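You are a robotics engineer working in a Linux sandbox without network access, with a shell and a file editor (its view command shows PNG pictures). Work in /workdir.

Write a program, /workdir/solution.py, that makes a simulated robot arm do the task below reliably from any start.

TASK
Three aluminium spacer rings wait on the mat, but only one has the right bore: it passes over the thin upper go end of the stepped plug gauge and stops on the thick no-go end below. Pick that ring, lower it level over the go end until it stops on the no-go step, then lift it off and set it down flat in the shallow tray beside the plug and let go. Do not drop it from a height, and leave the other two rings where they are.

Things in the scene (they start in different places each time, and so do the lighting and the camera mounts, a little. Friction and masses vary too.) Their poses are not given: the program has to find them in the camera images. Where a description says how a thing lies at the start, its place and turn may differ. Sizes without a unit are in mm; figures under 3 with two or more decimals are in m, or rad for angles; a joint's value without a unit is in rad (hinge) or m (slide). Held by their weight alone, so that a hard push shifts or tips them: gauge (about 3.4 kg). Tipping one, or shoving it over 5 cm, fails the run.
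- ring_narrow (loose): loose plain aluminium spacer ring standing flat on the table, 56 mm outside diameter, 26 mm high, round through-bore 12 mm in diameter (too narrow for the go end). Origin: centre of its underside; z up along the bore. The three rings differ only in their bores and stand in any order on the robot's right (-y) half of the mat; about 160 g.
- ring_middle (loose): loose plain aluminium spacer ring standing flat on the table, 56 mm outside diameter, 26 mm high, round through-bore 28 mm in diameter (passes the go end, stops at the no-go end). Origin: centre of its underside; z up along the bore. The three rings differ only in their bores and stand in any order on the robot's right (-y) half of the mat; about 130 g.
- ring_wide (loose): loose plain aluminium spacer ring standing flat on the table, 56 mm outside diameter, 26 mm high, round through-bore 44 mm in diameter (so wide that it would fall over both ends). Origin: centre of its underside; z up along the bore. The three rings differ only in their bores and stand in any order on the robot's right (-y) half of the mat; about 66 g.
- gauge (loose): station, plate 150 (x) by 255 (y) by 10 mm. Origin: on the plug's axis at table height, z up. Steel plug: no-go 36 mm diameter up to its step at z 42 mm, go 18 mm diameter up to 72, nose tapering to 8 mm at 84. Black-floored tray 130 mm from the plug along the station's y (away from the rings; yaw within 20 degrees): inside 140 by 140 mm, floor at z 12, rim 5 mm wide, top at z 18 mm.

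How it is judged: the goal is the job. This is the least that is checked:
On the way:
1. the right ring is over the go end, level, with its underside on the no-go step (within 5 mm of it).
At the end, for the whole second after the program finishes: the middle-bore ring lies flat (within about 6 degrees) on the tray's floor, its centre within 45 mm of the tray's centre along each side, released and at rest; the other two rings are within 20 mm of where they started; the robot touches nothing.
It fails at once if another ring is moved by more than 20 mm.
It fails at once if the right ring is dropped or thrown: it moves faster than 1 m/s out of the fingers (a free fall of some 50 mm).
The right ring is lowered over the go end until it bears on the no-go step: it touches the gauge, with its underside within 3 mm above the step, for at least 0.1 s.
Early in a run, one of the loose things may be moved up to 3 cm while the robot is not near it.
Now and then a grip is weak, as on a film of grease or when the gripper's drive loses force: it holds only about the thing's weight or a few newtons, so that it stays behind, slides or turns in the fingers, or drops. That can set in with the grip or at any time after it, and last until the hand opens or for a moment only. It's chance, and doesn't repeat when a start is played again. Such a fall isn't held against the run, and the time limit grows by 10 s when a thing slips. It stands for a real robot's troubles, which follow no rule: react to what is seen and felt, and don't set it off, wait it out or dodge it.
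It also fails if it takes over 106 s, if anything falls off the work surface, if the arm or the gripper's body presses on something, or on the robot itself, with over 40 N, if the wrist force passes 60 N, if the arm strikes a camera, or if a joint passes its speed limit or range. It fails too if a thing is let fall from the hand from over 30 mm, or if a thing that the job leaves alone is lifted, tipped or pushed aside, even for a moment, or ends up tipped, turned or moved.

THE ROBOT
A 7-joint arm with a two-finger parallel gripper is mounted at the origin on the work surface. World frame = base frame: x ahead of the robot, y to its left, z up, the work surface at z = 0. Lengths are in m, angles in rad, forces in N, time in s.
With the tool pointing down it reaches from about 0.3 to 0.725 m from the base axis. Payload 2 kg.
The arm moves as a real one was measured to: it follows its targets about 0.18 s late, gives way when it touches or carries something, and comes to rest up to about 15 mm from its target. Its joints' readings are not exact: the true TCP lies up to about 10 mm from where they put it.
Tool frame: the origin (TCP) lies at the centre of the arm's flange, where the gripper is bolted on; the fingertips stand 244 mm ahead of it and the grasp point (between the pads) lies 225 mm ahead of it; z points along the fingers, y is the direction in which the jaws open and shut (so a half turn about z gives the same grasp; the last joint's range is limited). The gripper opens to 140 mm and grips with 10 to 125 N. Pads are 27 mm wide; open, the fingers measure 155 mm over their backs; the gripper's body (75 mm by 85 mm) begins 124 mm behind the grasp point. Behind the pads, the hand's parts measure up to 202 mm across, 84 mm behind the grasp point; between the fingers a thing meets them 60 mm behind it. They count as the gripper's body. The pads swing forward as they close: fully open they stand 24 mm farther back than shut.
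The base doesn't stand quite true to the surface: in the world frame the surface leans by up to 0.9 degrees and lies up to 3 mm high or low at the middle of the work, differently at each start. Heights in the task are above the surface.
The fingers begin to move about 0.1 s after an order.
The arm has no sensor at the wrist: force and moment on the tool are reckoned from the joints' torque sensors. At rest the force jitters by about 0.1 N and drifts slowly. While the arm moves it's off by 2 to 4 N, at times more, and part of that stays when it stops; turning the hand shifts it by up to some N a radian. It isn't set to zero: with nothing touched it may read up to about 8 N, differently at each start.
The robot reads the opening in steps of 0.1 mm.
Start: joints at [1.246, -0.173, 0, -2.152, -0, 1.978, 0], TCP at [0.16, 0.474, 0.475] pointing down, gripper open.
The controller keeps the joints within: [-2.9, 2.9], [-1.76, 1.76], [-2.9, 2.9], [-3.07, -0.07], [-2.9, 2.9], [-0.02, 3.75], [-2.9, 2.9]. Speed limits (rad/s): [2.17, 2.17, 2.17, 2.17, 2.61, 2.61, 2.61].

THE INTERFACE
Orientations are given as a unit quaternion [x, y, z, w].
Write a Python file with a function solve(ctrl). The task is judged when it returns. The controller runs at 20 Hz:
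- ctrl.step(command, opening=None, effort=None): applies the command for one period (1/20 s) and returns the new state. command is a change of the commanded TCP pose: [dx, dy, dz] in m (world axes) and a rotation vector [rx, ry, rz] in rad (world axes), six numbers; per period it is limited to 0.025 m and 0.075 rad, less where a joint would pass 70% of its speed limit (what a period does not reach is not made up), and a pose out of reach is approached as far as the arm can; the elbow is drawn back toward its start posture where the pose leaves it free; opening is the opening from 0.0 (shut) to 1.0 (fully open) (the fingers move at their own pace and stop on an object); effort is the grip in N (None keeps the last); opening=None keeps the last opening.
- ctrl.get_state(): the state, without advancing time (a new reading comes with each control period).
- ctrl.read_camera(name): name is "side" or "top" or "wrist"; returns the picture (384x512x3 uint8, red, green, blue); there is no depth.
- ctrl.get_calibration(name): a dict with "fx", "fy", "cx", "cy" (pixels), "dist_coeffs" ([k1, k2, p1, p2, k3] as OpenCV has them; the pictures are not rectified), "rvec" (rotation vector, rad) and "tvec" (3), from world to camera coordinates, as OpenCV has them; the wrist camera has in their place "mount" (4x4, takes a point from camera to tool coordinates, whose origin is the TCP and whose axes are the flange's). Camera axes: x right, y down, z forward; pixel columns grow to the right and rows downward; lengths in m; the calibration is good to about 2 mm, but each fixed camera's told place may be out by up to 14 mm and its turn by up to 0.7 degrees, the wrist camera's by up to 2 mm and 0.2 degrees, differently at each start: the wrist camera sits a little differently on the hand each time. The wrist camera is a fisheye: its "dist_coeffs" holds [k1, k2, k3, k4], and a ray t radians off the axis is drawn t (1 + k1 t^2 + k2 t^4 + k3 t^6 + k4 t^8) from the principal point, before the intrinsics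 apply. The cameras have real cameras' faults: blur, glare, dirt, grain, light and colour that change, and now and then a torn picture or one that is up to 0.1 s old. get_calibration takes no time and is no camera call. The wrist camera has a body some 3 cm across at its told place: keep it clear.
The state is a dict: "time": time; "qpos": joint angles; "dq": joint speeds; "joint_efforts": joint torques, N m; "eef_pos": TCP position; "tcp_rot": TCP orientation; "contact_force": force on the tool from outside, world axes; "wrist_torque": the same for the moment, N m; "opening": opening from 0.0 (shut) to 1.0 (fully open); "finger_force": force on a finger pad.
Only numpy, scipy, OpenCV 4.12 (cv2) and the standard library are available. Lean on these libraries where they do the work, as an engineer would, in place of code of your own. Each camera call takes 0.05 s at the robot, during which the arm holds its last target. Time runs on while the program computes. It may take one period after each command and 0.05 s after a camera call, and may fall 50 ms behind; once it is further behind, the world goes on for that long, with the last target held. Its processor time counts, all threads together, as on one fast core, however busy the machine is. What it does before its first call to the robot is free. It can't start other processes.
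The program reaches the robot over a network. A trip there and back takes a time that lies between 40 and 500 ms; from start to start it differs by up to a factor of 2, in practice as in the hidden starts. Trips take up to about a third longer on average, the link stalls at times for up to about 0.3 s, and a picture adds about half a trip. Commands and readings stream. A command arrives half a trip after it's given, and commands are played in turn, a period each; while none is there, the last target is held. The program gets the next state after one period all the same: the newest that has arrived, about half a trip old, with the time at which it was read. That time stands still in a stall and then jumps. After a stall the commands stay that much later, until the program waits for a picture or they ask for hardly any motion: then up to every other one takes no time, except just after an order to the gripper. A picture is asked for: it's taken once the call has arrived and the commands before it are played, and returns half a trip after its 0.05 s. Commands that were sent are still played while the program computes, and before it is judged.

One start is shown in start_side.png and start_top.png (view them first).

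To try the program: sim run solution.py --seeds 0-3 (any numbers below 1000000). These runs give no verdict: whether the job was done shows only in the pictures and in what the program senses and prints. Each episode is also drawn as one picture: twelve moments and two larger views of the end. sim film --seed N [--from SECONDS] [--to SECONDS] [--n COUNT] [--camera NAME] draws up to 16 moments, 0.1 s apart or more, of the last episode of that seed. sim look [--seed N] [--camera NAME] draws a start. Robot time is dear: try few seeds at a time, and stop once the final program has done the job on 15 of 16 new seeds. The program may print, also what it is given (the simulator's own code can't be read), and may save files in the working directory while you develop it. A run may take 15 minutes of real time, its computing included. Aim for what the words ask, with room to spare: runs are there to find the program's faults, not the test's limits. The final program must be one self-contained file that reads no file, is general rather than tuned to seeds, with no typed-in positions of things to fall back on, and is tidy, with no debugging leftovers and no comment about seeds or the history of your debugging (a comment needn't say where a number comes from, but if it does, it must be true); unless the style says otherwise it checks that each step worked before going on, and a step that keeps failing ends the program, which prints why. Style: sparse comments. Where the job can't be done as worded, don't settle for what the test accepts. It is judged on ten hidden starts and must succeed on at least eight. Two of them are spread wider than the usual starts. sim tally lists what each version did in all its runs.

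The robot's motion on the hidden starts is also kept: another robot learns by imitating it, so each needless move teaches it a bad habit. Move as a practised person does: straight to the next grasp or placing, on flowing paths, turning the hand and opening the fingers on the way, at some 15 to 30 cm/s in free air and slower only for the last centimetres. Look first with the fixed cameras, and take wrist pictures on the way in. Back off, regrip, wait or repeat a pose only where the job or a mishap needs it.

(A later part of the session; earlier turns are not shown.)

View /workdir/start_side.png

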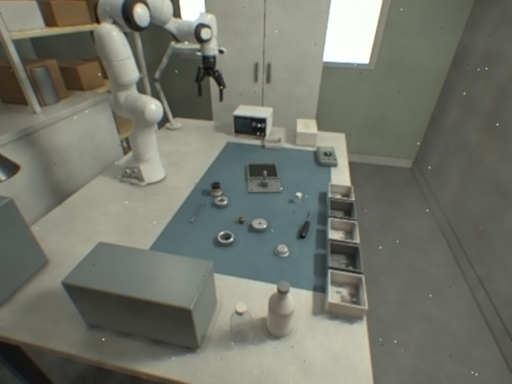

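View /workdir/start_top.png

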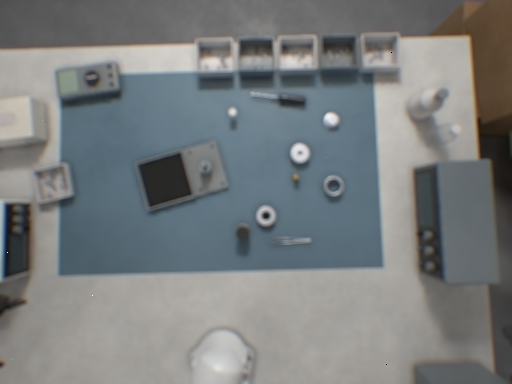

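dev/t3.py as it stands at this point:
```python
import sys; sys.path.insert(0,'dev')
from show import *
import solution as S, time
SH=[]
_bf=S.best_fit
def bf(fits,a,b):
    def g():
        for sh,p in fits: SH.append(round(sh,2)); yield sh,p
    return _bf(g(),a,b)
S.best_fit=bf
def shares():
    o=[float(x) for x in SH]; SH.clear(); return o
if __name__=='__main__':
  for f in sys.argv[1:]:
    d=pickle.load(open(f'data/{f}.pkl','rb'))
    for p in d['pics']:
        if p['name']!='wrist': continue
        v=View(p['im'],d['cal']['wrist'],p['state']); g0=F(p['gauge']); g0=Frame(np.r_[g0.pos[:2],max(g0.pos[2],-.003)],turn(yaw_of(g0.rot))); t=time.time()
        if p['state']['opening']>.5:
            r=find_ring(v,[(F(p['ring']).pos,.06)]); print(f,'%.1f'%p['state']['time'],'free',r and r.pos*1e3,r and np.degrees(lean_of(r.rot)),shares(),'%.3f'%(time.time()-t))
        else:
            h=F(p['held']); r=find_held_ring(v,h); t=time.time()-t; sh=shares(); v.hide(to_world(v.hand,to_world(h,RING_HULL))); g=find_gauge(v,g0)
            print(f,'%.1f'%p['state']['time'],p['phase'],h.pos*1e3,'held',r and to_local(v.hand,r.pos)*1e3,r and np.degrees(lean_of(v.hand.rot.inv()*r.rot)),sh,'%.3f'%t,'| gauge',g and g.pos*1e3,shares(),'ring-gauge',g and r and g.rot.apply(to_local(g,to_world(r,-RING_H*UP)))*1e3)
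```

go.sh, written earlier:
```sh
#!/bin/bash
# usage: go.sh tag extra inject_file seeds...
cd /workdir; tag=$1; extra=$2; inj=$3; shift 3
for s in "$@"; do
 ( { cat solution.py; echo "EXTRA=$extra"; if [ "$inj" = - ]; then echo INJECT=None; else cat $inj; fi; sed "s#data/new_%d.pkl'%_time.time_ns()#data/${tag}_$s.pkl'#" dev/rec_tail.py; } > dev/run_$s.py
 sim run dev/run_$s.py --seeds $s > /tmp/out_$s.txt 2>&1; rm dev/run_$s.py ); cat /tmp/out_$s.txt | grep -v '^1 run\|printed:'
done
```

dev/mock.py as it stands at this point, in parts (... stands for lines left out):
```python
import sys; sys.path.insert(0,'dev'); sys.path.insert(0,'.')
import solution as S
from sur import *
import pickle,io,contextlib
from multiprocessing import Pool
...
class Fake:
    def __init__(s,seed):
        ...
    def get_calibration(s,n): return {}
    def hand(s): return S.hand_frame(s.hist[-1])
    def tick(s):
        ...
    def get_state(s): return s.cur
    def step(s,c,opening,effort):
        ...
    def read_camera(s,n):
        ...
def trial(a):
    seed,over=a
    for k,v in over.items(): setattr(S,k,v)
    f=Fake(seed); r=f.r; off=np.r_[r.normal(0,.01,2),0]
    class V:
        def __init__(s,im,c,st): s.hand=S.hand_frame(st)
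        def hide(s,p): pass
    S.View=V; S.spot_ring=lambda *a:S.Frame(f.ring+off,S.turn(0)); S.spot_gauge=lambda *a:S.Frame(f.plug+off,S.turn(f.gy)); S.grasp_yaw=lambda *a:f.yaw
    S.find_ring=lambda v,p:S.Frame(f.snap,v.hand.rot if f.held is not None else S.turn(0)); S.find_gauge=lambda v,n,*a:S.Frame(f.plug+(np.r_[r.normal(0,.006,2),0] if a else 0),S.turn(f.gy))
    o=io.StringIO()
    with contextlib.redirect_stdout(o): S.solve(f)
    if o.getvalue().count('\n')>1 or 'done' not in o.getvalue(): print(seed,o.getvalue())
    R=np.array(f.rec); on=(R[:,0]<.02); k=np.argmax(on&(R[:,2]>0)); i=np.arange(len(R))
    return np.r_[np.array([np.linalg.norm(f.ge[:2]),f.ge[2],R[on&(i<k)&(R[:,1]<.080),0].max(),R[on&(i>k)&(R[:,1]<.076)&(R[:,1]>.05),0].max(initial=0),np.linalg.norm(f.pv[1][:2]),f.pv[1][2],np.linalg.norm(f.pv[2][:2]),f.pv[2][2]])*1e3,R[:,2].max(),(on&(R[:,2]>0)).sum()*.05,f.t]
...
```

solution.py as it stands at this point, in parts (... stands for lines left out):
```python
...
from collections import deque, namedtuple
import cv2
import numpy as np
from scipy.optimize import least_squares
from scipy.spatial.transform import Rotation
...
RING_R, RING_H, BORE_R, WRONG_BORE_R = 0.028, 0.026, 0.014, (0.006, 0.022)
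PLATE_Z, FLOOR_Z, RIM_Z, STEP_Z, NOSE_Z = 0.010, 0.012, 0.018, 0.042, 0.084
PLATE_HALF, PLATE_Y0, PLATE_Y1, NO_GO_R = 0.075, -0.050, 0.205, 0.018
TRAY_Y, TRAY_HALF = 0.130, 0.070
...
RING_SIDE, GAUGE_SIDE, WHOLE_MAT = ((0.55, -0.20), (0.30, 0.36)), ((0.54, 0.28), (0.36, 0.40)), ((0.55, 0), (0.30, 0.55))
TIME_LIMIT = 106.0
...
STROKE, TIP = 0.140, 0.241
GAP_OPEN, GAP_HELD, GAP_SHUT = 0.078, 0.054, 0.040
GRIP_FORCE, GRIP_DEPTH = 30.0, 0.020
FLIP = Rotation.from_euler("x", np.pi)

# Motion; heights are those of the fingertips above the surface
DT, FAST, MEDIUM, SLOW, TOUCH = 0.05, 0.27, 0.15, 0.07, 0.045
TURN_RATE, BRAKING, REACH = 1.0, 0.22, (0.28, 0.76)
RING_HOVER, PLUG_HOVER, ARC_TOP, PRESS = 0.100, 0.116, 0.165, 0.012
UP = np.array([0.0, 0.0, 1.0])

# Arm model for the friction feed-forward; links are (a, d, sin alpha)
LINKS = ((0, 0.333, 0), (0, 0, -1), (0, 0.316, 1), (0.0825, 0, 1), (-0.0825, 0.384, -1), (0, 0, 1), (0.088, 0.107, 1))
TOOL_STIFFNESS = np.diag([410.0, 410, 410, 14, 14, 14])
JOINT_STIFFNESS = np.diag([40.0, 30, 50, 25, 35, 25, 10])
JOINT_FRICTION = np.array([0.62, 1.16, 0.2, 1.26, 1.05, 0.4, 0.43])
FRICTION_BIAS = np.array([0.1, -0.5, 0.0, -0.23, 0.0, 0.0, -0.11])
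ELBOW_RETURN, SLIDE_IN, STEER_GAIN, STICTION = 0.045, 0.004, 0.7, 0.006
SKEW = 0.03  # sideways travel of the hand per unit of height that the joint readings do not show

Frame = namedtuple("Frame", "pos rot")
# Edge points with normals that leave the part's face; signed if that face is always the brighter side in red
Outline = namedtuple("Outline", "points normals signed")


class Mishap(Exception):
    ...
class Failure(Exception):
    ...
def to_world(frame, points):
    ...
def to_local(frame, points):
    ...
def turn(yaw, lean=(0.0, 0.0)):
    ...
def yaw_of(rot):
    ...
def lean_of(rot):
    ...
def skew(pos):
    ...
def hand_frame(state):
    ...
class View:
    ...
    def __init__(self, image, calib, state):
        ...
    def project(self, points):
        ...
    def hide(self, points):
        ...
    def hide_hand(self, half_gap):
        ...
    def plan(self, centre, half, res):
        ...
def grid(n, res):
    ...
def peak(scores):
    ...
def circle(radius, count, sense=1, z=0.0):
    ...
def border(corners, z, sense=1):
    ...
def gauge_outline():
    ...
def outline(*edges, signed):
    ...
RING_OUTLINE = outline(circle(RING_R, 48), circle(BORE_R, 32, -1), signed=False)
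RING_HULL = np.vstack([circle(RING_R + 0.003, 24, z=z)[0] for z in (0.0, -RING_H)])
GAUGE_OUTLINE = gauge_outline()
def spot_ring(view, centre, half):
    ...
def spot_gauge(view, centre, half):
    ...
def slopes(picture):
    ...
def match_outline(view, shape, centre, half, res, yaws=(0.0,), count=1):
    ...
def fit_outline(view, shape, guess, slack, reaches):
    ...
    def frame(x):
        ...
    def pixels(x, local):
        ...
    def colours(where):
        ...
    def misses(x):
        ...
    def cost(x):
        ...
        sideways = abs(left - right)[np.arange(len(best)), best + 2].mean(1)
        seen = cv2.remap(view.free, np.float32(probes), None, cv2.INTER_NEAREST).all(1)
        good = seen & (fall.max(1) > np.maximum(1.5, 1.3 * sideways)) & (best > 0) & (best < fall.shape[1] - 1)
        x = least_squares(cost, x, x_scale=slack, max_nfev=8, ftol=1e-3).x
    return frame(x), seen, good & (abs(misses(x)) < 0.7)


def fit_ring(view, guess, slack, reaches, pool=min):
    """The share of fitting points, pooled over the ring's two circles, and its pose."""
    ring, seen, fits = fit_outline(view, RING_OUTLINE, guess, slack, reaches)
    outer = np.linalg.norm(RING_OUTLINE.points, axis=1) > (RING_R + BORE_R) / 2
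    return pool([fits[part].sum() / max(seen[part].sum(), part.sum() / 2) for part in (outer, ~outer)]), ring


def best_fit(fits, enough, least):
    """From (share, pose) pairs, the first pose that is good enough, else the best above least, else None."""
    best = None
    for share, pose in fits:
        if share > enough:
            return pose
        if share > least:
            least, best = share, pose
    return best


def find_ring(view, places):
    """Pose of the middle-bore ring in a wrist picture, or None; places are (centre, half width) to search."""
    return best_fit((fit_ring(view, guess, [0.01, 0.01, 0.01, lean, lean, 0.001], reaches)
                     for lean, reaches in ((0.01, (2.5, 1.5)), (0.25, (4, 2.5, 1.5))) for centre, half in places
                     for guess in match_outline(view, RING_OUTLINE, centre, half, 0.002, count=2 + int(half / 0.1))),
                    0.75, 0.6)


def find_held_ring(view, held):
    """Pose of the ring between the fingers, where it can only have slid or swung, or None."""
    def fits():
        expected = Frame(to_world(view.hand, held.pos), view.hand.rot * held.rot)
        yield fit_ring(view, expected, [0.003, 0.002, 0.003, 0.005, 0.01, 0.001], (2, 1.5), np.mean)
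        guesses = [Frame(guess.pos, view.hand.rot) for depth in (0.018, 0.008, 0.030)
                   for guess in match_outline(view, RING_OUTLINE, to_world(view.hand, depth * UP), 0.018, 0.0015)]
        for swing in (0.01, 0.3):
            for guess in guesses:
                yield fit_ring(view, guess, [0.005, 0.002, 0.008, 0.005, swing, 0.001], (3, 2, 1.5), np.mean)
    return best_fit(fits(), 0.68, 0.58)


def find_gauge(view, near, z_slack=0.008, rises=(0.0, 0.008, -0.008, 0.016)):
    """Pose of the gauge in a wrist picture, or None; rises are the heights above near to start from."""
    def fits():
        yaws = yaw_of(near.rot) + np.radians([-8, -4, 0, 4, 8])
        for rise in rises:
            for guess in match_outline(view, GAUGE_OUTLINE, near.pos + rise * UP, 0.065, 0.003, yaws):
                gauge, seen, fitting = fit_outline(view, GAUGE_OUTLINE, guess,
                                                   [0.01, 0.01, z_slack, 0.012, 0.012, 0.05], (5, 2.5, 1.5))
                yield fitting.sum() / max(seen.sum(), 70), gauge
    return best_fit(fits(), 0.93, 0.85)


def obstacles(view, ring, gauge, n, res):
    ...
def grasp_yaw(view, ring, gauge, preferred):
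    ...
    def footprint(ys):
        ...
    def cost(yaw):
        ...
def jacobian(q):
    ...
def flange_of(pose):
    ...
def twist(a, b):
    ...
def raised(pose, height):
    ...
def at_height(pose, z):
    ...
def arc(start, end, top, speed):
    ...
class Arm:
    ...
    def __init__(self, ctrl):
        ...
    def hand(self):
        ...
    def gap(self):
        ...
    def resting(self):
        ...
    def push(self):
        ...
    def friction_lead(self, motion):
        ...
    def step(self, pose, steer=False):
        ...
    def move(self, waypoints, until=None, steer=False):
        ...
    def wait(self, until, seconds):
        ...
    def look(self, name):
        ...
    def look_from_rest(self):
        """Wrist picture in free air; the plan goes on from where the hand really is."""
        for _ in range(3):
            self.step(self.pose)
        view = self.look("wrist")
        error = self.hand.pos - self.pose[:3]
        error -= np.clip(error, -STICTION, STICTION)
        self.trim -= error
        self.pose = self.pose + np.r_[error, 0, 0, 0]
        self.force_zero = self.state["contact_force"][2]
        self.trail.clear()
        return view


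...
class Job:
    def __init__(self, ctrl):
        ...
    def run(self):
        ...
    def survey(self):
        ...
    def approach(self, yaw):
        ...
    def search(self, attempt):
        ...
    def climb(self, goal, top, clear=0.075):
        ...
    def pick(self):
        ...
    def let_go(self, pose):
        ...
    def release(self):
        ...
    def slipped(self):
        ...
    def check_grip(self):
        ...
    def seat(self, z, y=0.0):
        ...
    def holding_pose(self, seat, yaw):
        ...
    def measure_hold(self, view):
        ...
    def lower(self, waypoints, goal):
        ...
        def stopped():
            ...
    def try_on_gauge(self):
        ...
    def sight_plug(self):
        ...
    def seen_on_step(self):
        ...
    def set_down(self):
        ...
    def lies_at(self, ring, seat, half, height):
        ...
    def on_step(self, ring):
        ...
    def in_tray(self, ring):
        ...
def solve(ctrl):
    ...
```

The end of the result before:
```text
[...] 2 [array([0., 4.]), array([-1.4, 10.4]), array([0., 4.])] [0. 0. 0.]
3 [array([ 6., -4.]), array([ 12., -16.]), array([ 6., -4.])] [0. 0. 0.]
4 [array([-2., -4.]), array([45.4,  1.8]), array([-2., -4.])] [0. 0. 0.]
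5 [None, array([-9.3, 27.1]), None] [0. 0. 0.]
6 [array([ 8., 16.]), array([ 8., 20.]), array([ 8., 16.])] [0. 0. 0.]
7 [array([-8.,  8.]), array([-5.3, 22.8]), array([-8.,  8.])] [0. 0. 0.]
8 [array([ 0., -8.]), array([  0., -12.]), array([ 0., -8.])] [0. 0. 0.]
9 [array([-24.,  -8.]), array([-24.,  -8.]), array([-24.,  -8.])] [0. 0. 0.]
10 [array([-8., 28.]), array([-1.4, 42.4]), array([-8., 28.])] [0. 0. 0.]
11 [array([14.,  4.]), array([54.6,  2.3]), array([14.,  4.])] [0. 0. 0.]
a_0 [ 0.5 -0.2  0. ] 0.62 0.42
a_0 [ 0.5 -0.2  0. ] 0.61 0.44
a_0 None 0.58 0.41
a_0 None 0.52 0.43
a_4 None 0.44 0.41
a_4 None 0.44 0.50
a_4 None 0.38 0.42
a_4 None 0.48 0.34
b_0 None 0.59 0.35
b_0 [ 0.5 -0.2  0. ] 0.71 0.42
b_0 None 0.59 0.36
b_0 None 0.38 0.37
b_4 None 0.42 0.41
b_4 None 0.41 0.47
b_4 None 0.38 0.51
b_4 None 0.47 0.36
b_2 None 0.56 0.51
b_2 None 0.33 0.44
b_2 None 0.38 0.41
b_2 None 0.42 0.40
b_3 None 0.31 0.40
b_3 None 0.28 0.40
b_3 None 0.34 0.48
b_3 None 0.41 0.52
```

```bash
cd /workdir; python3 - <<'E'
import sys; sys.path.insert(0,'/workdir/dev')
from t3 import *
np.set_printoptions(precision=3)
T=[]
for f,k in(('a_0',1),('a_0',2),('b_0',2)):
    d=pickle.load(open(f'data/{f}.pkl','rb')); p=d['pics'][k]
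    v=View(p['im'],d['cal']['wrist'],p['state'])
    if p['state']['opening']<.5: v.hide(to_world(v.hand,to_world(F(p['held']),RING_HULL)))
    else: v.hide(to_world(find_ring(v,[(F(p['ring']).pos,.06)]),RING_HULL*1.2))
    r=find_ring(v,[(np.r_[v.hand.pos[:2],.031],.22)]); print(r.pos,np.degrees(lean_of(r.rot)),fit_outline(v,RING_OUTLINE,r,[.001]*6,(1.5,))[1].sum())
    out=cv2.resize(p['im'][...,::-1],None,fx=2,fy=2,interpolation=cv2.INTER_CUBIC); draw(out,v,r,RING_OUTLINE,(0,0,255)); u=(v.project(r.pos[None])[0]*2).astype(int)
    T.append(cv2.resize(out[u[1]-60:u[1]+60,u[0]-60:u[0]+60],None,fx=4,fy=4))
sheet(T,'/tmp/a.png',3)
E
```

View /tmp/a.png

```text
[ 0.501 -0.187  0.027] [10.887 -6.909] 49
[ 0.501 -0.188  0.028] [10.554 -8.827] 53
[ 0.518 -0.171  0.031] [-3.39  24.339] 56
```

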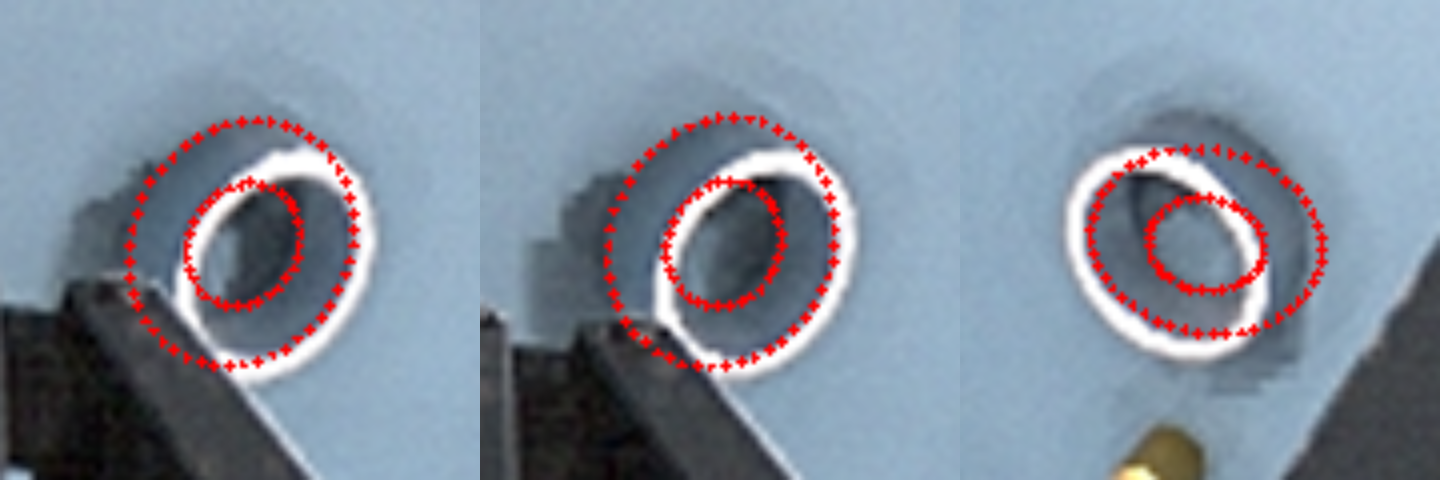

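```bash
cd /workdir; python3 - <<'E'
s=open('solution.py').read()
def rep(a,b):
    global s
    assert s.count(a)==1,(s.count(a),a); s=s.replace(a,b)
a=s.index("def fit_ring"); b=s.index("def best_fit")
s=s[:a]+'''def fit_ring(view, guess, slack, reaches):
    """The shares of fitting points on the outer circle and on the bore, and the ring's pose."""
    ring, seen, fits = fit_outline(view, RING_OUTLINE, guess, slack, reaches)
    outer = np.linalg.norm(RING_OUTLINE.points, axis=1) > (RING_R + BORE_R) / 2
    return [fits[part].sum() / max(seen[part].sum(), part.sum() / 2) for part in (outer, ~outer)], ring


def plain_share(view, ring):
    """Share of the spokes across the ring's face that cross no edge, as they would on a wider bore."""
    spokes = [view.project(to_world(ring, circle(r, 32)[0])) for r in np.linspace(BORE_R + 0.004, RING_R - 0.004, 4)]
    grey = cv2.remap(view.smooth, np.float32(spokes), None, cv2.INTER_LINEAR).mean(2)
    return np.mean(np.ptp(grey, axis=0) < 0.2 * grey.mean(0) + 4)


'''+s[b:]
a=s.index("    return best_fit((fit_ring(view, guess"); b=s.index("def find_held_ring")
s=s[:a]+'''    def fits():
        for lean, reaches in ((0.01, (2.5, 1.5)), (0.25, (4, 2.5, 1.5))):
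            for centre, half in places:
                for guess in match_outline(view, RING_OUTLINE, centre, half, 0.002, count=2 + int(half / 0.1)):
                    shares, ring = fit_ring(view, guess, [0.01, 0.01, 0.01, lean, lean, 0.001], reaches)
                    yield min(*shares, plain_share(view, ring) + 0.1), ring
    return best_fit(fits(), 0.8, 0.65)


'''+s[b:]
rep("(2, 1.5), np.mean)","(2, 1.5))"); rep("(3, 2, 1.5), np.mean)","(3, 2, 1.5))")
rep("return best_fit(fits(), 0.68, 0.58)","return best_fit(((np.mean(shares), ring) for shares, ring in fits()), 0.68, 0.58)")
open('solution.py','w').write(s)
E
cat > dev/t4.py <<'E'
import sys; sys.path.insert(0,'/workdir/dev')
from t3 import *
for f in sys.argv[1:]:
    d=pickle.load(open(f'data/{f}.pkl','rb')); o=[];tr=[]
    for p in d['pics'][1:5]:
        if p['name']!='wrist': continue
        v=View(p['im'],d['cal']['wrist'],p['state'])
        if p['state']['opening']<.5: v.hide(to_world(v.hand,to_world(F(p['held']),RING_HULL)))
        else:
            r=find_ring(v,[(F(p['ring']).pos,.06)]); tr.append(shares())
            if r: tr.append(round(plain_share(v,r),2)); v.hide(to_world(r,RING_HULL*1.2))
        r=find_ring(v,[(np.r_[v.hand.pos[:2],.026],.06),(to_world(F(p['gauge']),[0,0,.068]),.02),(np.r_[v.hand.pos[:2],.031],.22)]); o.append(max(shares()))
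    print(f,'true',tr,'false',o)
E
python3 dev/t4.py a_0 a_4 b_0 b_4 b_2 b_3; dev/go.sh c 1 - 3 1 5 6 7 8
```

```text
a_0 true [[0.96], np.float64(1.0), [1.0], np.float64(1.0)] false [0.62, 0.61, 0.44, 0.52]
a_4 true [[1.0], np.float64(1.0)] false [0.41, 0.44, 0.38, 0.48]
b_0 true [[1.0], np.float64(1.0)] false [0.51, 0.71, 0.41, 0.38]
b_4 true [[1.0], np.float64(1.0)] false [0.42, 0.41, 0.38, 0.47]
b_2 true [[1.0], np.float64(1.0)] false [0.54, 0.33, 0.38, 0.42]
b_3 true [[1.0], np.float64(1.0)] false [0.31, 0.28, 0.34, 0.41]
seed 3: ran (18.23 s, 0.27 s of it while the program computed)
  peaks (forces smoothed over 0.04 s; joint_speed as a share of its limit): {'wrist_N': 10.61, 'joint_speed': 0.31}
      ring 4.8 s [ 695.6 -178.2   29. ] [-0.1  0.1] in gauge [ 110.6 -193.2   27.5] hand [ 695.7 -178.6   98.4] yaw -25
      picked [ 0.4  0.  20. ] yaw -25
      hold (True, True) [ 0.1  0.3 19.9] [-0.  0.] gauge [578.1   8.7   2.5] hand [573.6   9.1 108.9]
      lower 11.1 s -> -2.2 xy err [-0.4 -0.7]
      lower 14.1 s -> -0.1 xy err [ 0.4 -0.2]
      ring 16.8 s [570.  138.4  40.4] [0.1 0. ] in gauge [ -0.2 128.2  36.9] hand [572.8 139.5 105.3] yaw -25
    done
seed 3 drawn, picture: /workdir/pics/film_21_3.png
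seed 1: ran (19.42 s, 0.3 s of it while the program computed)
  peaks (forces smoothed over 0.04 s; joint_speed as a share of its limit): {'wrist_N': 9.43, 'joint_speed': 0.27}
      ring 4.5 s [ 550.8 -198.7   25.8] [-0.2  0. ] in gauge [-175.  -404.8   25.8] hand [ 533.4 -170.4   97.9] yaw 30
      picked [ 0.4  0.  20.1] yaw 30
      hold (True, True) [-0.1 -0.8 21.6] [-0.  0.] gauge [613.3 217.8   1.8] hand [591.5 239.2 112.8]
      lower 12.4 s -> -1.5 xy err [-0.8 -0. ]
      lower 15.3 s -> -0.5 xy err [ 0.8 -2. ]
      ring 17.9 s [573.8 338.9  39.1] [-0.1 -0.1] in gauge [  0.5 126.1  36.3] hand [575.9 339.5 105. ] yaw 30
    done
seed 1 drawn, picture: /workdir/pics/film_22_1.png
seed 5: ran (19.94 s, 0.38 s of it while the program computed)
  peaks (forces smoothed over 0.04 s; joint_speed as a share of its limit): {'wrist_N': 10.57, 'joint_speed': 0.33}
      ring 5.3 s [ 576.  -352.2   21.1] [-0.1  0.1] in gauge [  73.5 -406.6   31.2] hand [ 550.8 -328.    99.3] yaw 0
      picked [ 0.7  0.  19.7] yaw 0
      hold (True, True) [-0.8  0.5 22.7] [-0.  0.] gauge [568.9  58.4   3.2] hand [562.4  59.1 105.4]
      lower 12.9 s -> -0.5 xy err [-0.2 -0.9]
      lower 15.8 s -> 1.3 xy err [ 0.4 -1.3]
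      ring 18.4 s [588.3 185.8  42.3] [-0.1 -0.1] in gauge [  0.8 127.9  36.7] hand [590.8 186.4 106. ] yaw 0
    done
seed 5 drawn, picture: /workdir/pics/film_23_5.png
seed 6: ran (18.01 s, 0.17 s of it while the program computed)
  peaks (forces smoothed over 0.04 s; joint_speed as a share of its limit): {'wrist_N': 9.96, 'joint_speed': 0.28}
      ring 4.7 s [ 574.2 -198.5   28.4] [-0.1 -0.2] in gauge [ -15.2 -190.2   26.5] hand [ 565.3 -195.2   98.2] yaw 0
      picked [-0.1  0.  20. ] yaw 0
      hold (True, True) [-0.3  0.7 22.5] [-0.  0.] gauge [608.4 -10.6   4.9] hand [602.6 -11.2 109.8]
      lower 10.9 s -> -0.4 xy err [-0.2 -1.4]
      lower 13.8 s -> 0.8 xy err [0.3 0.4]
      ring 16.5 s [619.8 119.4  43.8] [-0.1 -0.1] in gauge [ -0.2 129.6  36.6] hand [622.2 120.4 108.3] yaw 0
    done
seed 6 drawn, picture: /workdir/pics/film_24_6.png
seed 7: ran (21.0 s, 0.29 s of it while the program computed)
  peaks (forces smoothed over 0.04 s; joint_speed as a share of its limit): {'wrist_N': 9.73, 'joint_speed': 0.33}
      ring 5.3 s [ 595.4 -303.7   27.1] [-0.  -0.1] in gauge [ 143.7 -452.5   27.1] hand [ 593.1 -298.1   99.6] yaw 30
      picked [ 1. -0. 21.] yaw 30
      hold (True, True) [ 0.1 -0.4 22.3] [-0.  0.] gauge [587.6 168.3   8.5] hand [545.6 166.6 110.9]
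      lower 13.4 s -> -0.8 xy err [ 0.3 -0.3]
      lower 16.7 s -> 0.2 xy err [ 0.2 -0.7]
      ring 19.5 s [612.  295.2  47.4] [-0.2 -0.2] in gauge [  1.3 129.4  36. ] hand [613.8 296.1 111.8] yaw 11
    done
seed 7 drawn, picture: /workdir/pics/film_25_7.png
seed 8: ran (19.68 s, 0.31 s of it while the program computed)
  peaks (forces smoothed over 0.04 s; joint_speed as a share of its limit): {'wrist_N': 17.77, 'joint_speed': 0.28}
      ring 4.8 s [ 536.1 -210.    25. ] [ 0.1 -0. ] in gauge [  57.  -390.3   29.1] hand [ 512.8 -214.5   96.8] yaw 30
      picked [ 0.9  0.  19.8] yaw 30
      hold (True, True) [-1.2 -0.5 23.1] [-0.  0.] gauge [407.  161.    2.5] hand [401.  157.7 106.1]
      lower 12.2 s -> -1.0 xy err [-0.4 -2.4]
      lower 15.4 s -> 1.3 xy err [ 0.7 -1.2]
      ring 18.2 s [381.7 287.3  39. ] [0. 0.] in gauge [ -0.1 125.6  36. ] hand [384.2 289.5 105. ] yaw 30
    done
seed 8 drawn, picture: /workdir/pics/film_26_8.png
```

```bash
cd /workdir; python3 dev/t3.py c_3 c_1 c_5 c_6 c_7 c_8 | grep -v free; python3 dev/t4.py c_3 c_1 c_5 c_6 c_7 c_8;  python3 - <<'E'
import sys; sys.path.insert(0,'/workdir/dev')
from t3 import *
T=[]
for i in range(2):
    d=pickle.load(open(f'data/s{i}.pkl','rb')); g=spot_gauge(View(d['img']['top'][0],d['cal']['top'],d['state']),*GAUGE_SIDE)
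    v=View(d['img']['wrist'][0],d['cal']['wrist'],d['state']); w=find_gauge(v,g,.002,(0,)); print(g.pos*1e3,w and w.pos*1e3,shares())
E
```

View /workdir/pics/film_26_8.png

```text
c_3 9.4 try_on_gauge [ 0.4  0.  20. ] held [ 0.1  0.3 19.9] [ 0.1 -0. ] [0.81] 0.020 | gauge [578.1   8.7   2.5] [0.94] ring-gauge [ -4.3   0.6 100.3]
c_3 11.4 lowered [ 0.1  0.3 19.9] held [ 0.2  0.1 19.7] [0.  0.1] [0.81] 0.016 | gauge [577.2   9.2   2.5] [0.99] ring-gauge [-0.4 -1.  39.5]
c_3 14.4 lowered [ 0.1  0.3 19.9] held [-0.5  0.1 21.7] [ 0.  -0.1] [1.0] 0.011 | gauge [578.9  10.4   4.5] [0.98] ring-gauge [ -8.9 128.1  10.1]
c_1 10.3 try_on_gauge [ 0.4  0.  20.1] held [-0.1 -0.8 21.6] [-0.  -0.1] [0.79] 0.014 | gauge [613.3 217.8   1.9] [1.0] ring-gauge [-21.5  20.7 106.6]
c_1 12.8 lowered [-0.1 -0.8 21.6] held [-0.6 -0.9 22.9] [ 0.  -0.1] [0.91] 0.019 | gauge [611.3 217.9   1.1] [1.0] ring-gauge [ 0.6 -0.4 42.3]
c_1 15.7 lowered [-0.1 -0.8 21.6] held [-0.7 -1.  23. ] [ 0.  -0.2] [0.98] 0.012 | gauge [612.2 218.9   4.5] [0.97] ring-gauge [-38.7 120.    9.7]
c_5 11.0 try_on_gauge [ 0.7  0.  19.7] held [-0.8  0.5 22.7] [-0.  -0.3] [0.86] 0.016 | gauge [568.8  58.4   3.1] [1.0] ring-gauge [-7.1  1.2 98.9]
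c_5 13.3 lowered [-0.8  0.5 22.7] held [-1.2  0.7 24.1] [-0.  -0.3] [0.89] 0.015 | gauge [567.8  59.    2.8] [0.99] ring-gauge [ 0.2 -1.5 43.3]
c_5 16.2 lowered [-0.8  0.5 22.7] held [-1.1  0.6 23.3] [ 0.  -0.3] [1.0] 0.012 | gauge [568.9  59.7   5.7] [0.97] ring-gauge [ 19.3 126.   11.7]
c_6 9.2 try_on_gauge [-0.1  0.  20. ] held [-0.3  0.7 22.5] [-0.  -0.1] [0.84] 0.015 | gauge [608.4 -10.6   4.8] [0.97] ring-gauge [ -6.    0.1 101.5]
c_6 11.3 lowered [-0.3  0.7 22.5] held [-1.   0.7 24.1] [-0.  -0.1] [0.85] 0.012 | gauge [607.5 -10.1   5.5] [0.99] ring-gauge [-0.1 -1.6 42.5]
c_6 14.2 lowered [-0.3  0.7 22.5] held [-1.   0.8 24.2] [-0.  -0.1] [0.98] 0.015 | gauge [608.8  -9.9   8.9] [0.95] ring-gauge [ 10.5 129.4   9.5]
c_7 10.9 try_on_gauge [ 1. -0. 21.] held [ 0.1 -0.4 22.3] [-0.  -0.1] [1.0] 0.012 | gauge [587.6 168.3   8.5] [1.0] ring-gauge [-41.7  -2.1  98.7]
c_7 14.1 lowered [ 0.1 -0.4 22.3] held [-0.1 -0.4 22.7] [-0.  -0.1] [1.0] 0.014 | gauge [585.9 169.2   6.8] [0.97] ring-gauge [ 0.8 -1.5 43.2]
c_7 17.2 lowered [ 0.1 -0.4 22.3] held [-0.5 -0.4 23.5] [-0.  -0.2] [0.98] 0.011 | gauge [586.8 168.6  10.3] [0.99] ring-gauge [ 24.7 126.4  12.8]
c_8 10.3 try_on_gauge [ 0.9  0.  19.8] held [-1.2 -0.5 23.1] [ 0.  -0.1] [0.92] 0.013 | gauge [407.  161.    2.5] [0.99] ring-gauge [ -6.8  -4.3 100.7]
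c_8 12.8 lowered [-1.2 -0.5 23.1] held [-1.9 -0.4 24.6] [-0.  -0.1] [0.8] 0.016 | gauge [406.1 162.9   2.8] [1.0] ring-gauge [-0.6 -3.8 42.1]
c_8 15.9 lowered [-1.2 -0.5 23.1] held [-1.5 -0.5 24. ] [-0.  -0.1] [0.98] 0.009 | gauge [407.2 164.6   3.7] [0.99] ring-gauge [-26.1 122.6  10.6]
c_3 true [[1.0], np.float64(1.0)] false [0.38, 0.31, 0.34, 0.41]
c_1 true [[1.0], np.float64(0.94)] false [0.31, 0.38, 0.44, 0.4]
c_5 true [[1.0], np.float64(1.0)] false [0.46, 0.44, 0.52, 0.47]
c_6 true [[1.0], np.float64(1.0)] false [0.66, 0.44, 0.44, 0.44]
c_7 true [[1.0], np.float64(1.0)] false [0.38, 0.4, 0.4, 0.4]
c_8 true [[1.0], np.float64(1.0)] false [0.47, 0.34, 0.38, 0.38]
[592.2 240.4   0. ] None [0.82]
[613.4  30.6   0. ] [615.1  24.3  15.3] [0.91]
```

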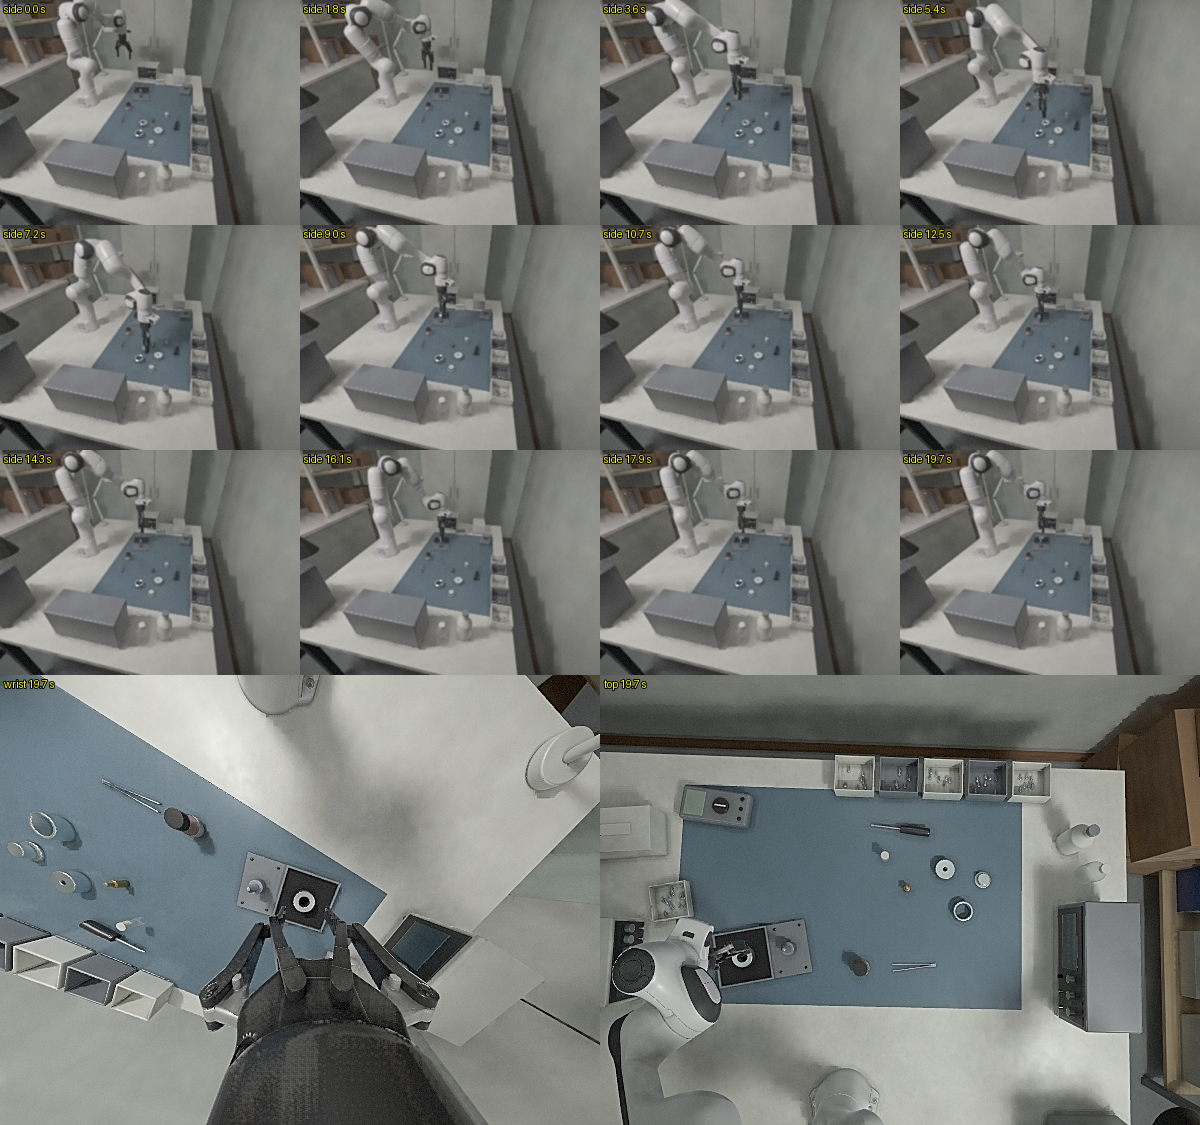

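```bash
cd /workdir; python3 dev/show.py c_8 c_7 c_1; python3 - <<'E'
import sys; sys.path.insert(0,'/workdir/dev')
from t3 import *
for f in 'c_3 c_1 c_5 c_6 c_7 c_8'.split():
    d=pickle.load(open(f'data/{f}.pkl','rb')); P=d['pics']; print(f,[p['gauge'][0]*1e3 for p in P[1:4]])
    v=View(P[1]['im'],d['cal']['wrist'],P[1]['state']); find_gauge(v,F(P[1]['gauge']),.002,(0,)); print(shares())
    L=d['log']; i0=P[2]['i']; i1=P[3]['i']; g=P[3]['gauge'][0]; goal=L[i1-1]['pose']
    print('   ',[( int(hand_frame(l['s']).pos[2]*1e3),*np.round((hand_frame(l['s']).pos-goal[:3])[:2]*1e3,1).tolist()) for l in L[i0+12:i1+30:3]])
E
```

View /tmp/c_c_8.png

```text
c_3 [array([570.8,  10.2,   0. ]), array([575.5,   8.6,  -2.7]), array([578.1,   8.7,   2.5])]
[1.0]
    [(105, -2.0, 0.1), (96, -1.2, -0.0), (88, -1.0, -0.2), (71, -0.9, -0.5), (61, -0.8, -0.7), (53, -0.7, -0.8), (48, -0.5, -0.7), (48, -0.4, -0.7), (48, -0.4, -0.7), (48, -0.4, -0.7), (48, -0.4, -0.7), (50, -0.3, -0.6), (64, 0.9, -0.3), (87, 2.5, 0.4), (114, 2.5, 9.5), (129, 0.3, 36.7), (129, -4.3, 75.7)]
c_1 [array([592.2, 240.4,   0. ]), array([592.2, 240.4,   0. ]), array([613.3, 217.8,   1.8])]
[0.36]
    [(112, -19.6, 18.9), (110, -15.4, 13.3), (105, -7.9, 4.8), (98, -3.8, 0.6), (89, -1.7, -0.4), (78, -1.3, -0.1), (69, -1.3, -0.1), (59, -1.2, -0.3), (49, -1.1, -0.2), (46, -0.8, -0.0), (46, -0.8, 0.0), (46, -0.8, -0.0), (46, -0.8, 0.0), (46, -0.7, 0.0), (48, -0.5, -0.3), (61, 0.9, -0.8), (86, 2.2, -0.2), (114, -0.5, 8.9), (131, -9.2, 34.6), (131, -21.5, 65.6)]
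c_5 [array([567.7,  63.6,   0. ]), array([563.4,  61.1,  -5.9]), array([568.9,  58.4,   3.2])]
[0.95]
    [(104, -5.3, 0.4), (98, -2.4, -0.8), (87, -0.6, -1.2), (74, -0.3, -1.4), (65, -0.4, -1.3), (55, -0.5, -1.1), (47, -0.4, -0.9), (47, -0.2, -0.9), (47, -0.2, -0.9), (47, -0.2, -0.9), (47, -0.2, -0.9), (48, -0.2, -0.9), (48, -0.1, -0.8), (53, 0.0, -0.3), (74, 1.7, 0.0), (98, 3.2, 2.5), (121, 5.0, 15.4), (133, 8.2, 51.9), (126, 10.4, 90.4)]
c_6 [array([598.4,  -5.3,   0. ]), array([604.5, -10.4,   0.1]), array([608.4, -10.6,   4.9])]
[0.94]
    [(107, -4.5, -0.3), (100, -2.6, -0.5), (89, -1.4, -0.8), (77, -1.1, -1.1), (66, -0.9, -1.4), (57, -0.8, -1.5), (49, -0.8, -1.5), (50, -0.2, -1.4), (49, -0.2, -1.4), (49, -0.2, -1.4), (50, -0.1, -1.4), (51, -0.2, -1.2), (63, 0.7, -0.8), (84, 2.1, -0.2), (93, 2.4, 0.6), (127, 3.6, 23.5), (133, 4.1, 49.8), (129, 4.0, 77.9)]
c_7 [array([549. , 168.8,   0. ]), array([549. , 168.8,   0. ]), array([587.6, 168.3,   8.5])]
[0.56]
    [(112, -38.2, -1.7), (113, -34.5, -1.0), (113, -31.2, -0.4), (112, -23.9, -0.5), (110, -16.7, -0.7), (107, -7.2, -0.8), (97, -2.4, -1.2), (88, -1.0, -1.0), (76, -0.2, -0.6), (65, -0.1, -0.5), (58, -0.1, -0.5), (53, 0.1, -0.4), (53, 0.2, -0.3), (53, 0.2, -0.3), (53, 0.2, -0.3), (53, 0.2, -0.3), (53, 0.3, -0.2), (59, 0.2, 0.1), (80, 1.7, 0.4), (106, 2.9, 3.4), (128, 5.4, 20.0), (137, 7.9, 48.9)]
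c_8 [array([399. , 164.8,   0. ]), array([402.2, 160.9,  -5.5]), array([407. , 161. ,   2.5])]
[0.88]
    [(104, -4.5, -4.1), (103, -3.9, -3.9), (88, -0.3, -2.9), (80, -0.5, -2.8), (75, 0.3, -2.6), (66, 0.3, -2.7), (57, -0.1, -2.7), (47, -0.3, -2.4), (46, -0.4, -2.4), (46, -0.4, -2.4), (46, -0.4, -2.4), (46, -0.4, -2.4), (46, -0.4, -2.3), (48, -0.3, -1.9), (55, -0.0, -0.9), (84, 2.6, 1.3), (106, 2.3, 7.0), (121, -0.1, 20.6), (131, -9.9, 62.8)]
```

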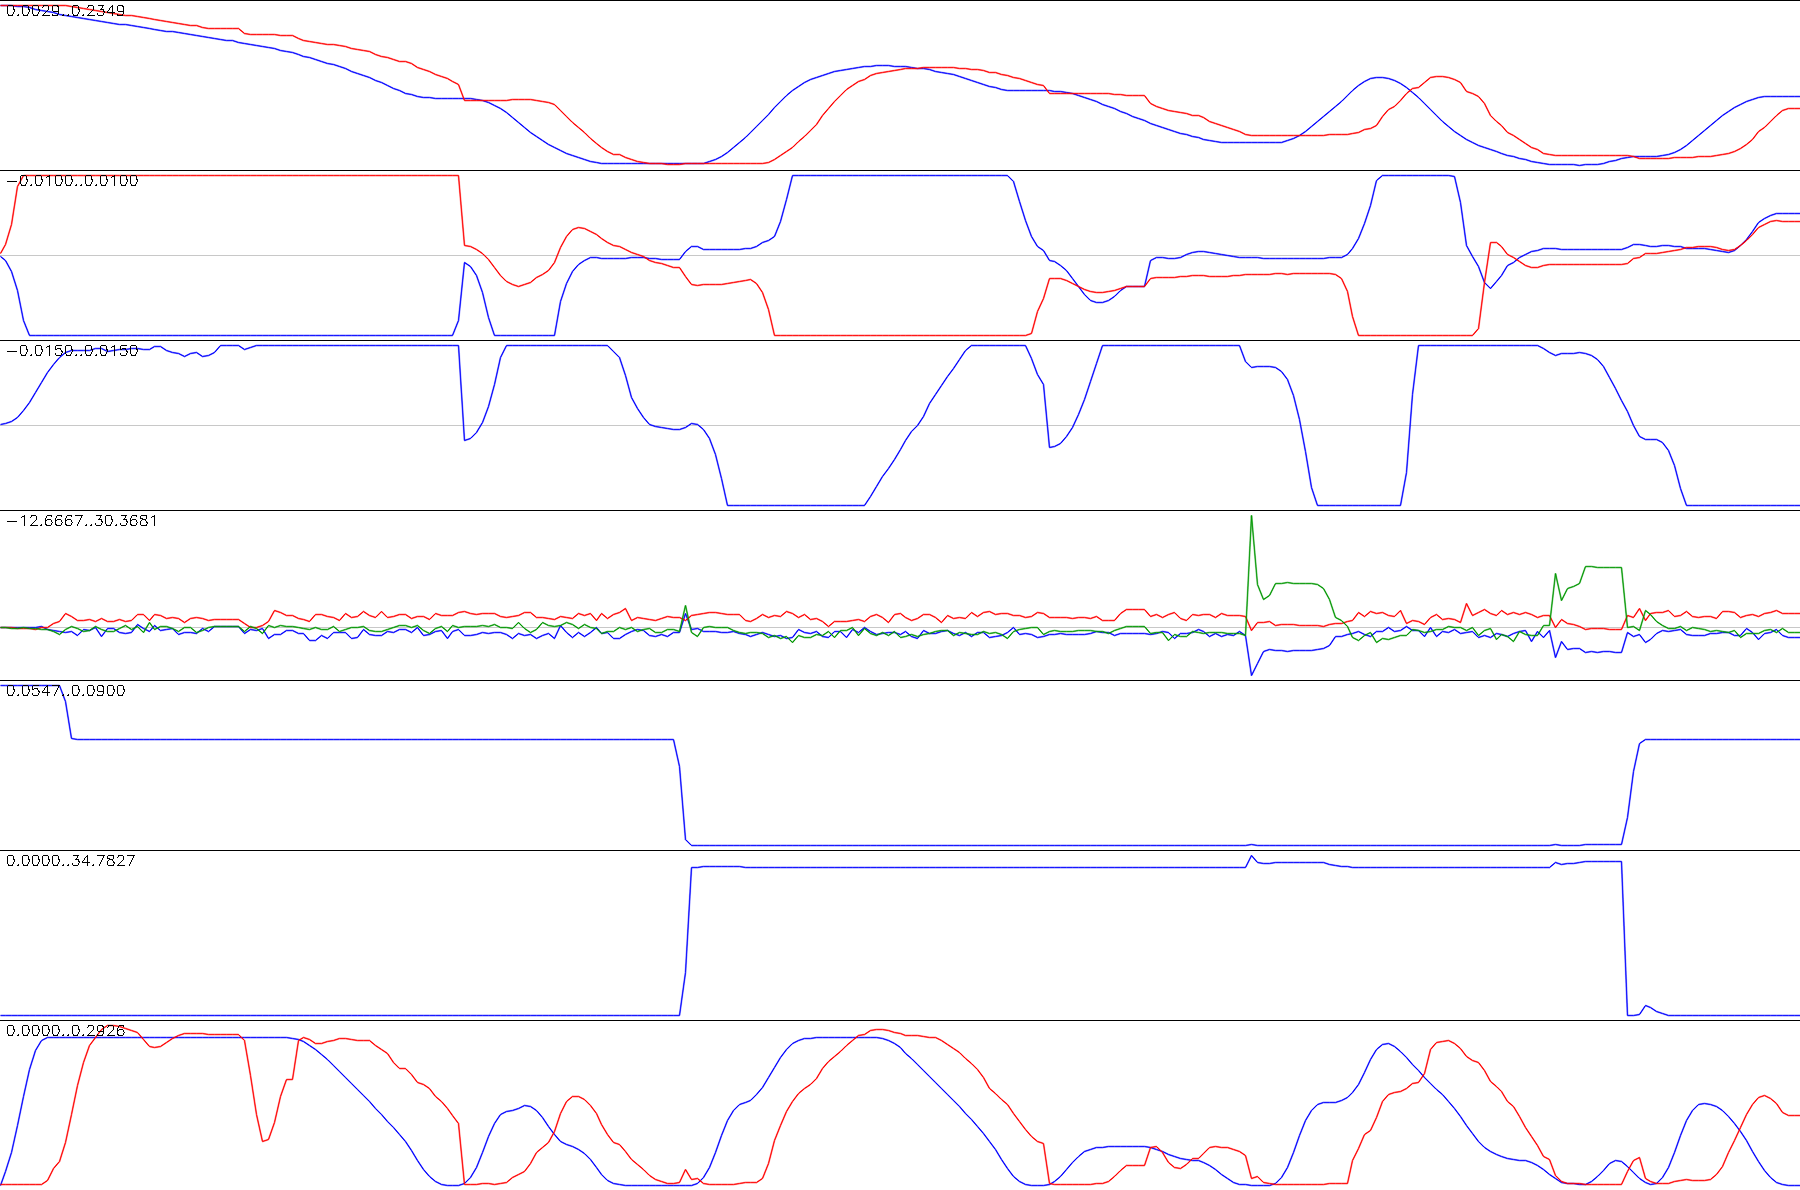

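```bash
cd /workdir; python3 - <<'E'
s=open('solution.py').read()
def rep(a,b):
    global s
    assert s.count(a)==1,(s.count(a),a); s=s.replace(a,b)
rep("""        error -= np.clip(error, -STICTION, STICTION)
""","""        # Small radial and vertical errors pass once the arm descends; sideways ones stay
        sideways = np.cross(UP, self.pose[:3]) / np.hypot(*self.pose[:2])
        error -= np.clip(error - SIDE * (error @ sideways) * sideways, -STICTION, STICTION)
""")
rep("SKEW = 0.03 ","SIDE = 1.0\nSKEW = 0.035 ")
rep("0.165, 0.012","0.165, 0.010")
rep("return best_fit(fits(), 0.8, 0.65)","return best_fit(fits(), 0.85, 0.73)")
rep("near.pos + rise * UP, 0.065","near.pos + rise * UP, 0.08")
open('solution.py','w').write(s)
s=open('dev/mock.py').read()
s=s.replace("S.find_ring=lambda v,p:","S.find_held_ring=S.find_ring=lambda v,p:")
open('dev/mock.py','w').write(s)
E
export OMP_NUM_THREADS=1 OPENBLAS_NUM_THREADS=1;python3 dev/mock.py "[dict(SIDE=a,STEER_GAIN=g) for a in(0,.6,1) for g in(.7,1.1)]"
mk(){ cat > dev/inj_$1.py <<E
def INJECT(r,opening):
    j=r.job; a=j.arm
    if r.force_open==0 and opening<.4 and r.ev:
        d=np.linalg.norm(a.pose[:2]-j.gauge.pos[:2]); z=a.pose[2]; ph=[e[0] for e in r.ev if e[0] in('pick','try_on_gauge','set_down')][-1]
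        if $2: r.force_open=1; print('  INJECT at d=%.3f z=%.3f t=%.1f'%(d,z,a.state['time']))
    if 0<r.force_open<=6: r.force_open+=1; return .46
    return opening
E
}
mk carry "ph=='try_on_gauge' and d<.25 and z>.13"; mk edge "ph=='try_on_gauge' and d<.075"; mk nose "ph=='try_on_gauge' and d<.022";  mk over "ph=='try_on_gauge' and d<.01 and z<.105"; mk lift "ph=='set_down' and z>.065"; mk rim "ph=='set_down' and d>.035"
dev/go.sh d 0 dev/inj_carry.py 5; dev/go.sh d 0 dev/inj_edge.py 6;  dev/go.sh d 0 dev/inj_nose.py 3; dev/go.sh d 0 dev/inj_lift.py 2;  dev/go.sh d 0 dev/inj_rim.py 0
```

```text
grasp xy, z | in, out | pic motion ring xy z, plug xy z | F, dwell, T
{'SIDE': 0, 'STEER_GAIN': 0.7} 
   mean [ 1.   1.8  1.6  2.1  0.6  0.2  0.7  0.1  7.1  0.8 16.4] max [ 2.1  2.6  3.7  3.4  1.2  0.6  1.4  0.5  8.1  0.9 18.4]
{'SIDE': 0, 'STEER_GAIN': 1.1} 
   mean [ 1.1  1.8  1.6  2.1  0.6  0.2  0.7  0.1  7.1  0.8 16.4] max [ 2.5  2.6  4.2  3.7  1.2  0.6  1.4  0.5  8.   1.  18.4]
{'SIDE': 0.6, 'STEER_GAIN': 0.7} 
   mean [ 1.   1.8  1.7  2.1  0.6  0.2  0.7  0.1  7.1  0.8 16.4] max [ 2.1  2.6  3.7  3.5  1.2  0.6  1.4  0.5  8.   0.9 18.4]
{'SIDE': 0.6, 'STEER_GAIN': 1.1} 
   mean [ 1.1  1.8  1.6  2.1  0.6  0.2  0.7  0.1  7.1  0.8 16.4] max [ 2.5  2.6  4.1  3.7  1.2  0.6  1.4  0.5  8.   1.  18.4]
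{'SIDE': 1, 'STEER_GAIN': 0.7} 
   mean [ 1.1  1.8  1.8  2.1  0.6  0.2  0.7  0.1  7.1  0.8 16.4] max [ 2.2  2.6  4.1  3.5  1.2  0.6  1.4  0.5  8.1  0.9 18.4]
{'SIDE': 1, 'STEER_GAIN': 1.1} 
   mean [ 1.2  1.8  1.7  2.1  0.6  0.2  0.7  0.1  7.1  0.8 16.4] max [ 2.5  2.6  4.4  3.6  1.2  0.6  1.4  0.5  8.   1.  18.4]
seed 5: ran (24.74 s, 0.44 s of it while the program computed)
  peaks (forces smoothed over 0.04 s; joint_speed as a share of its limit): {'wrist_N': 10.81, 'joint_speed': 0.33}
      ring 5.2 s [ 575.9 -352.2   21.5] [-0.1  0.1] in gauge [  73.7 -406.3   31.2] hand [ 550.8 -328.    99.4] yaw 0
      picked [ 0.5  0.  20.1] yaw 0
      INJECT at d=0.238 z=0.143 t=8.7
    the ring slipped out of the fingers; taking it anew
      ring 11.7 s [526.1 -98.2  24.1] [-0.1  0.1] in gauge [ -17.3 -161.5   28.2] hand [ 575.3 -109.3   92. ] yaw 0
      picked [-0.8  0.  20.2] yaw -10
      hold (True, True) [-0.8  0.9 23.1] [-0.  0.] gauge [569.   58.9   2.9] hand [565.5  57.6 108.1]
      lower 18.4 s -> 0.6 xy err [0.7 0.1]
      lower 21.0 s -> 1.8 xy err [ 0.9 -1.1]
      ring 23.3 s [589.3 186.5  41.5] [-0.1 -0.1] in gauge [  1.7 128.3  35.9] hand [591.1 187.2 105.9] yaw -10
    done
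seed 5 drawn, picture: /workdir/pics/film_27_5.png
seed 6: ran (24.91 s, 0.52 s of it while the program computed)
  peaks (forces smoothed over 0.04 s; joint_speed as a share of its limit): {'wrist_N': 9.62, 'joint_speed': 0.28}
      ring 4.7 s [ 574.2 -198.2   28.2] [-0.1 -0.2] in gauge [ -14.9 -190.1   26. ] hand [ 565.3 -195.1   98.3] yaw 0
      picked [ 0.3  0.  20.8] yaw 0
      INJECT at d=0.074 z=0.148 t=7.8
    the ring slipped out of the fingers; taking it anew
      ring 12.2 s [ 557.8 -183.5   29. ] [-0.1 -0.1] in gauge [ -33.2 -176.2   24.1] hand [ 560.4 -181.1  101.6] yaw 0
      picked [ 0.3  0.  20.3] yaw 0
      hold (True, True) [-0.6  0.6 22.2] [-0.  0.] gauge [608.6 -10.5   4.8] hand [597.4 -11.1 110.5]
      lower 18.6 s -> 0.1 xy err [2.  0.6]
      lower 21.2 s -> 1.3 xy err [ 1.2 -1.2]
      ring 23.4 s [621.  118.5  42.8] [-0.2 -0. ] in gauge [  1.  129.   35.4] hand [623.3 118.2 109.8] yaw 0
    done
seed 6 drawn, picture: /workdir/pics/film_28_6.png
seed 3: ran (26.37 s, 0.72 s of it while the program computed)
  peaks (forces smoothed over 0.04 s; joint_speed as a share of its limit): {'wrist_N': 9.87, 'joint_speed': 0.43}
      ring 4.8 s [ 695.2 -178.2   28.9] [-0.1  0.1] in gauge [ 110.8 -193.3   28.4] hand [ 695.6 -178.6   98.3] yaw -25
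      picked [ 0.8  0.  20.3] yaw -25
      INJECT at d=0.022 z=0.136 t=8.3
    the ring slipped out of the fingers; taking it anew
      ring 13.7 s [ 734.3 -215.7   31.2] [-0.  -0.1] in gauge [ 148.9 -231.3   28.8] hand [ 727.6 -212.3   99.6] yaw -25
      picked [-1.2  0.  18.7] yaw -15
      hold (True, True) [-1.2  0.3 14.7] [-0.  0.] gauge [578.1   8.7   2.5] hand [576.5   8.9 107.6]
      lower 20.4 s -> -1.9 xy err [0.4 0.2]
      lower 22.8 s -> -0.0 xy err [ 0.8 -1.3]
      ring 24.9 s [570.6 137.6  40.2] [-0. -0.] in gauge [  0.4 127.4  36.8] hand [573.3 137.9 105.5] yaw -15
    done
seed 3 drawn, picture: /workdir/pics/film_29_3.png
seed 2: ran (23.82 s, 0.55 s of it while the program computed)
  peaks (forces smoothed over 0.04 s; joint_speed as a share of its limit): {'wrist_N': 10.07, 'joint_speed': 0.26}
      ring 4.7 s [ 563.5 -158.8   25.9] [-0.1  0. ] in gauge [ 131.1 -310.1   28.9] hand [ 569.2 -147.7   98.2] yaw -25
      picked [ 0.1  0.  21. ] yaw -25
      hold (True, True) [-1.   0.6 22.1] [-0.  0.] gauge [531.6 176.9   5.6] hand [525.2 174.4 107.7]
      lower 12.0 s -> -1.1 xy err [0.2 0.4]
      INJECT at d=0.001 z=0.071 t=12.4
    the ring slipped out of the fingers; taking it anew
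      ring 15.4 s [529.6 177.9  74.3] [-0.1 -0.1] in gauge [-1.3  0.6 69.2] hand [537.5 181.8 120.1] yaw -25
      picked [-1.5 -0.  21. ] yaw -25
      lower 19.8 s -> 2.3 xy err [-1.1 -1.8]
      ring 22.3 s [567.3 301.2  44.2] [-0.2  0.1] in gauge [  0.5 128.4  37.3] hand [569.  301.3 109. ] yaw -25
    done
seed 2 drawn, picture: /workdir/pics/film_30_2.png
seed 0: ran (16.83 s, 0.38 s of it while the program computed)
  peaks (forces smoothed over 0.04 s; joint_speed as a share of its limit): {'wrist_N': 18.14, 'joint_speed': 0.32}
      ring 4.9 s [ 456.8 -362.3   27.2] [-0.3 -0. ] in gauge [ -15.7 -404.6   31.2] hand [ 451.2 -362.4   98.4] yaw -85
      picked [ 0.  0. 21.] yaw -85
      hold (True, True) [-1.8  0.2 23.6] [-0.  0.] gauge [608.7  14.6   6.4] hand [599.7  14.7 108.7]
      lower 11.9 s -> 1.0 xy err [-1.1  1.1]
      INJECT at d=0.045 z=0.132 t=12.8
    the ring slipped out of the fingers; taking it anew
      ring 15.3 s [649.7 108.1  44.1] [-0.1 -0.1] in gauge [  8.2 100.7  36.3] hand [638.3 105.8 122.3] yaw -85
    done
seed 0 drawn, picture: /workdir/pics/film_31_0.png
```

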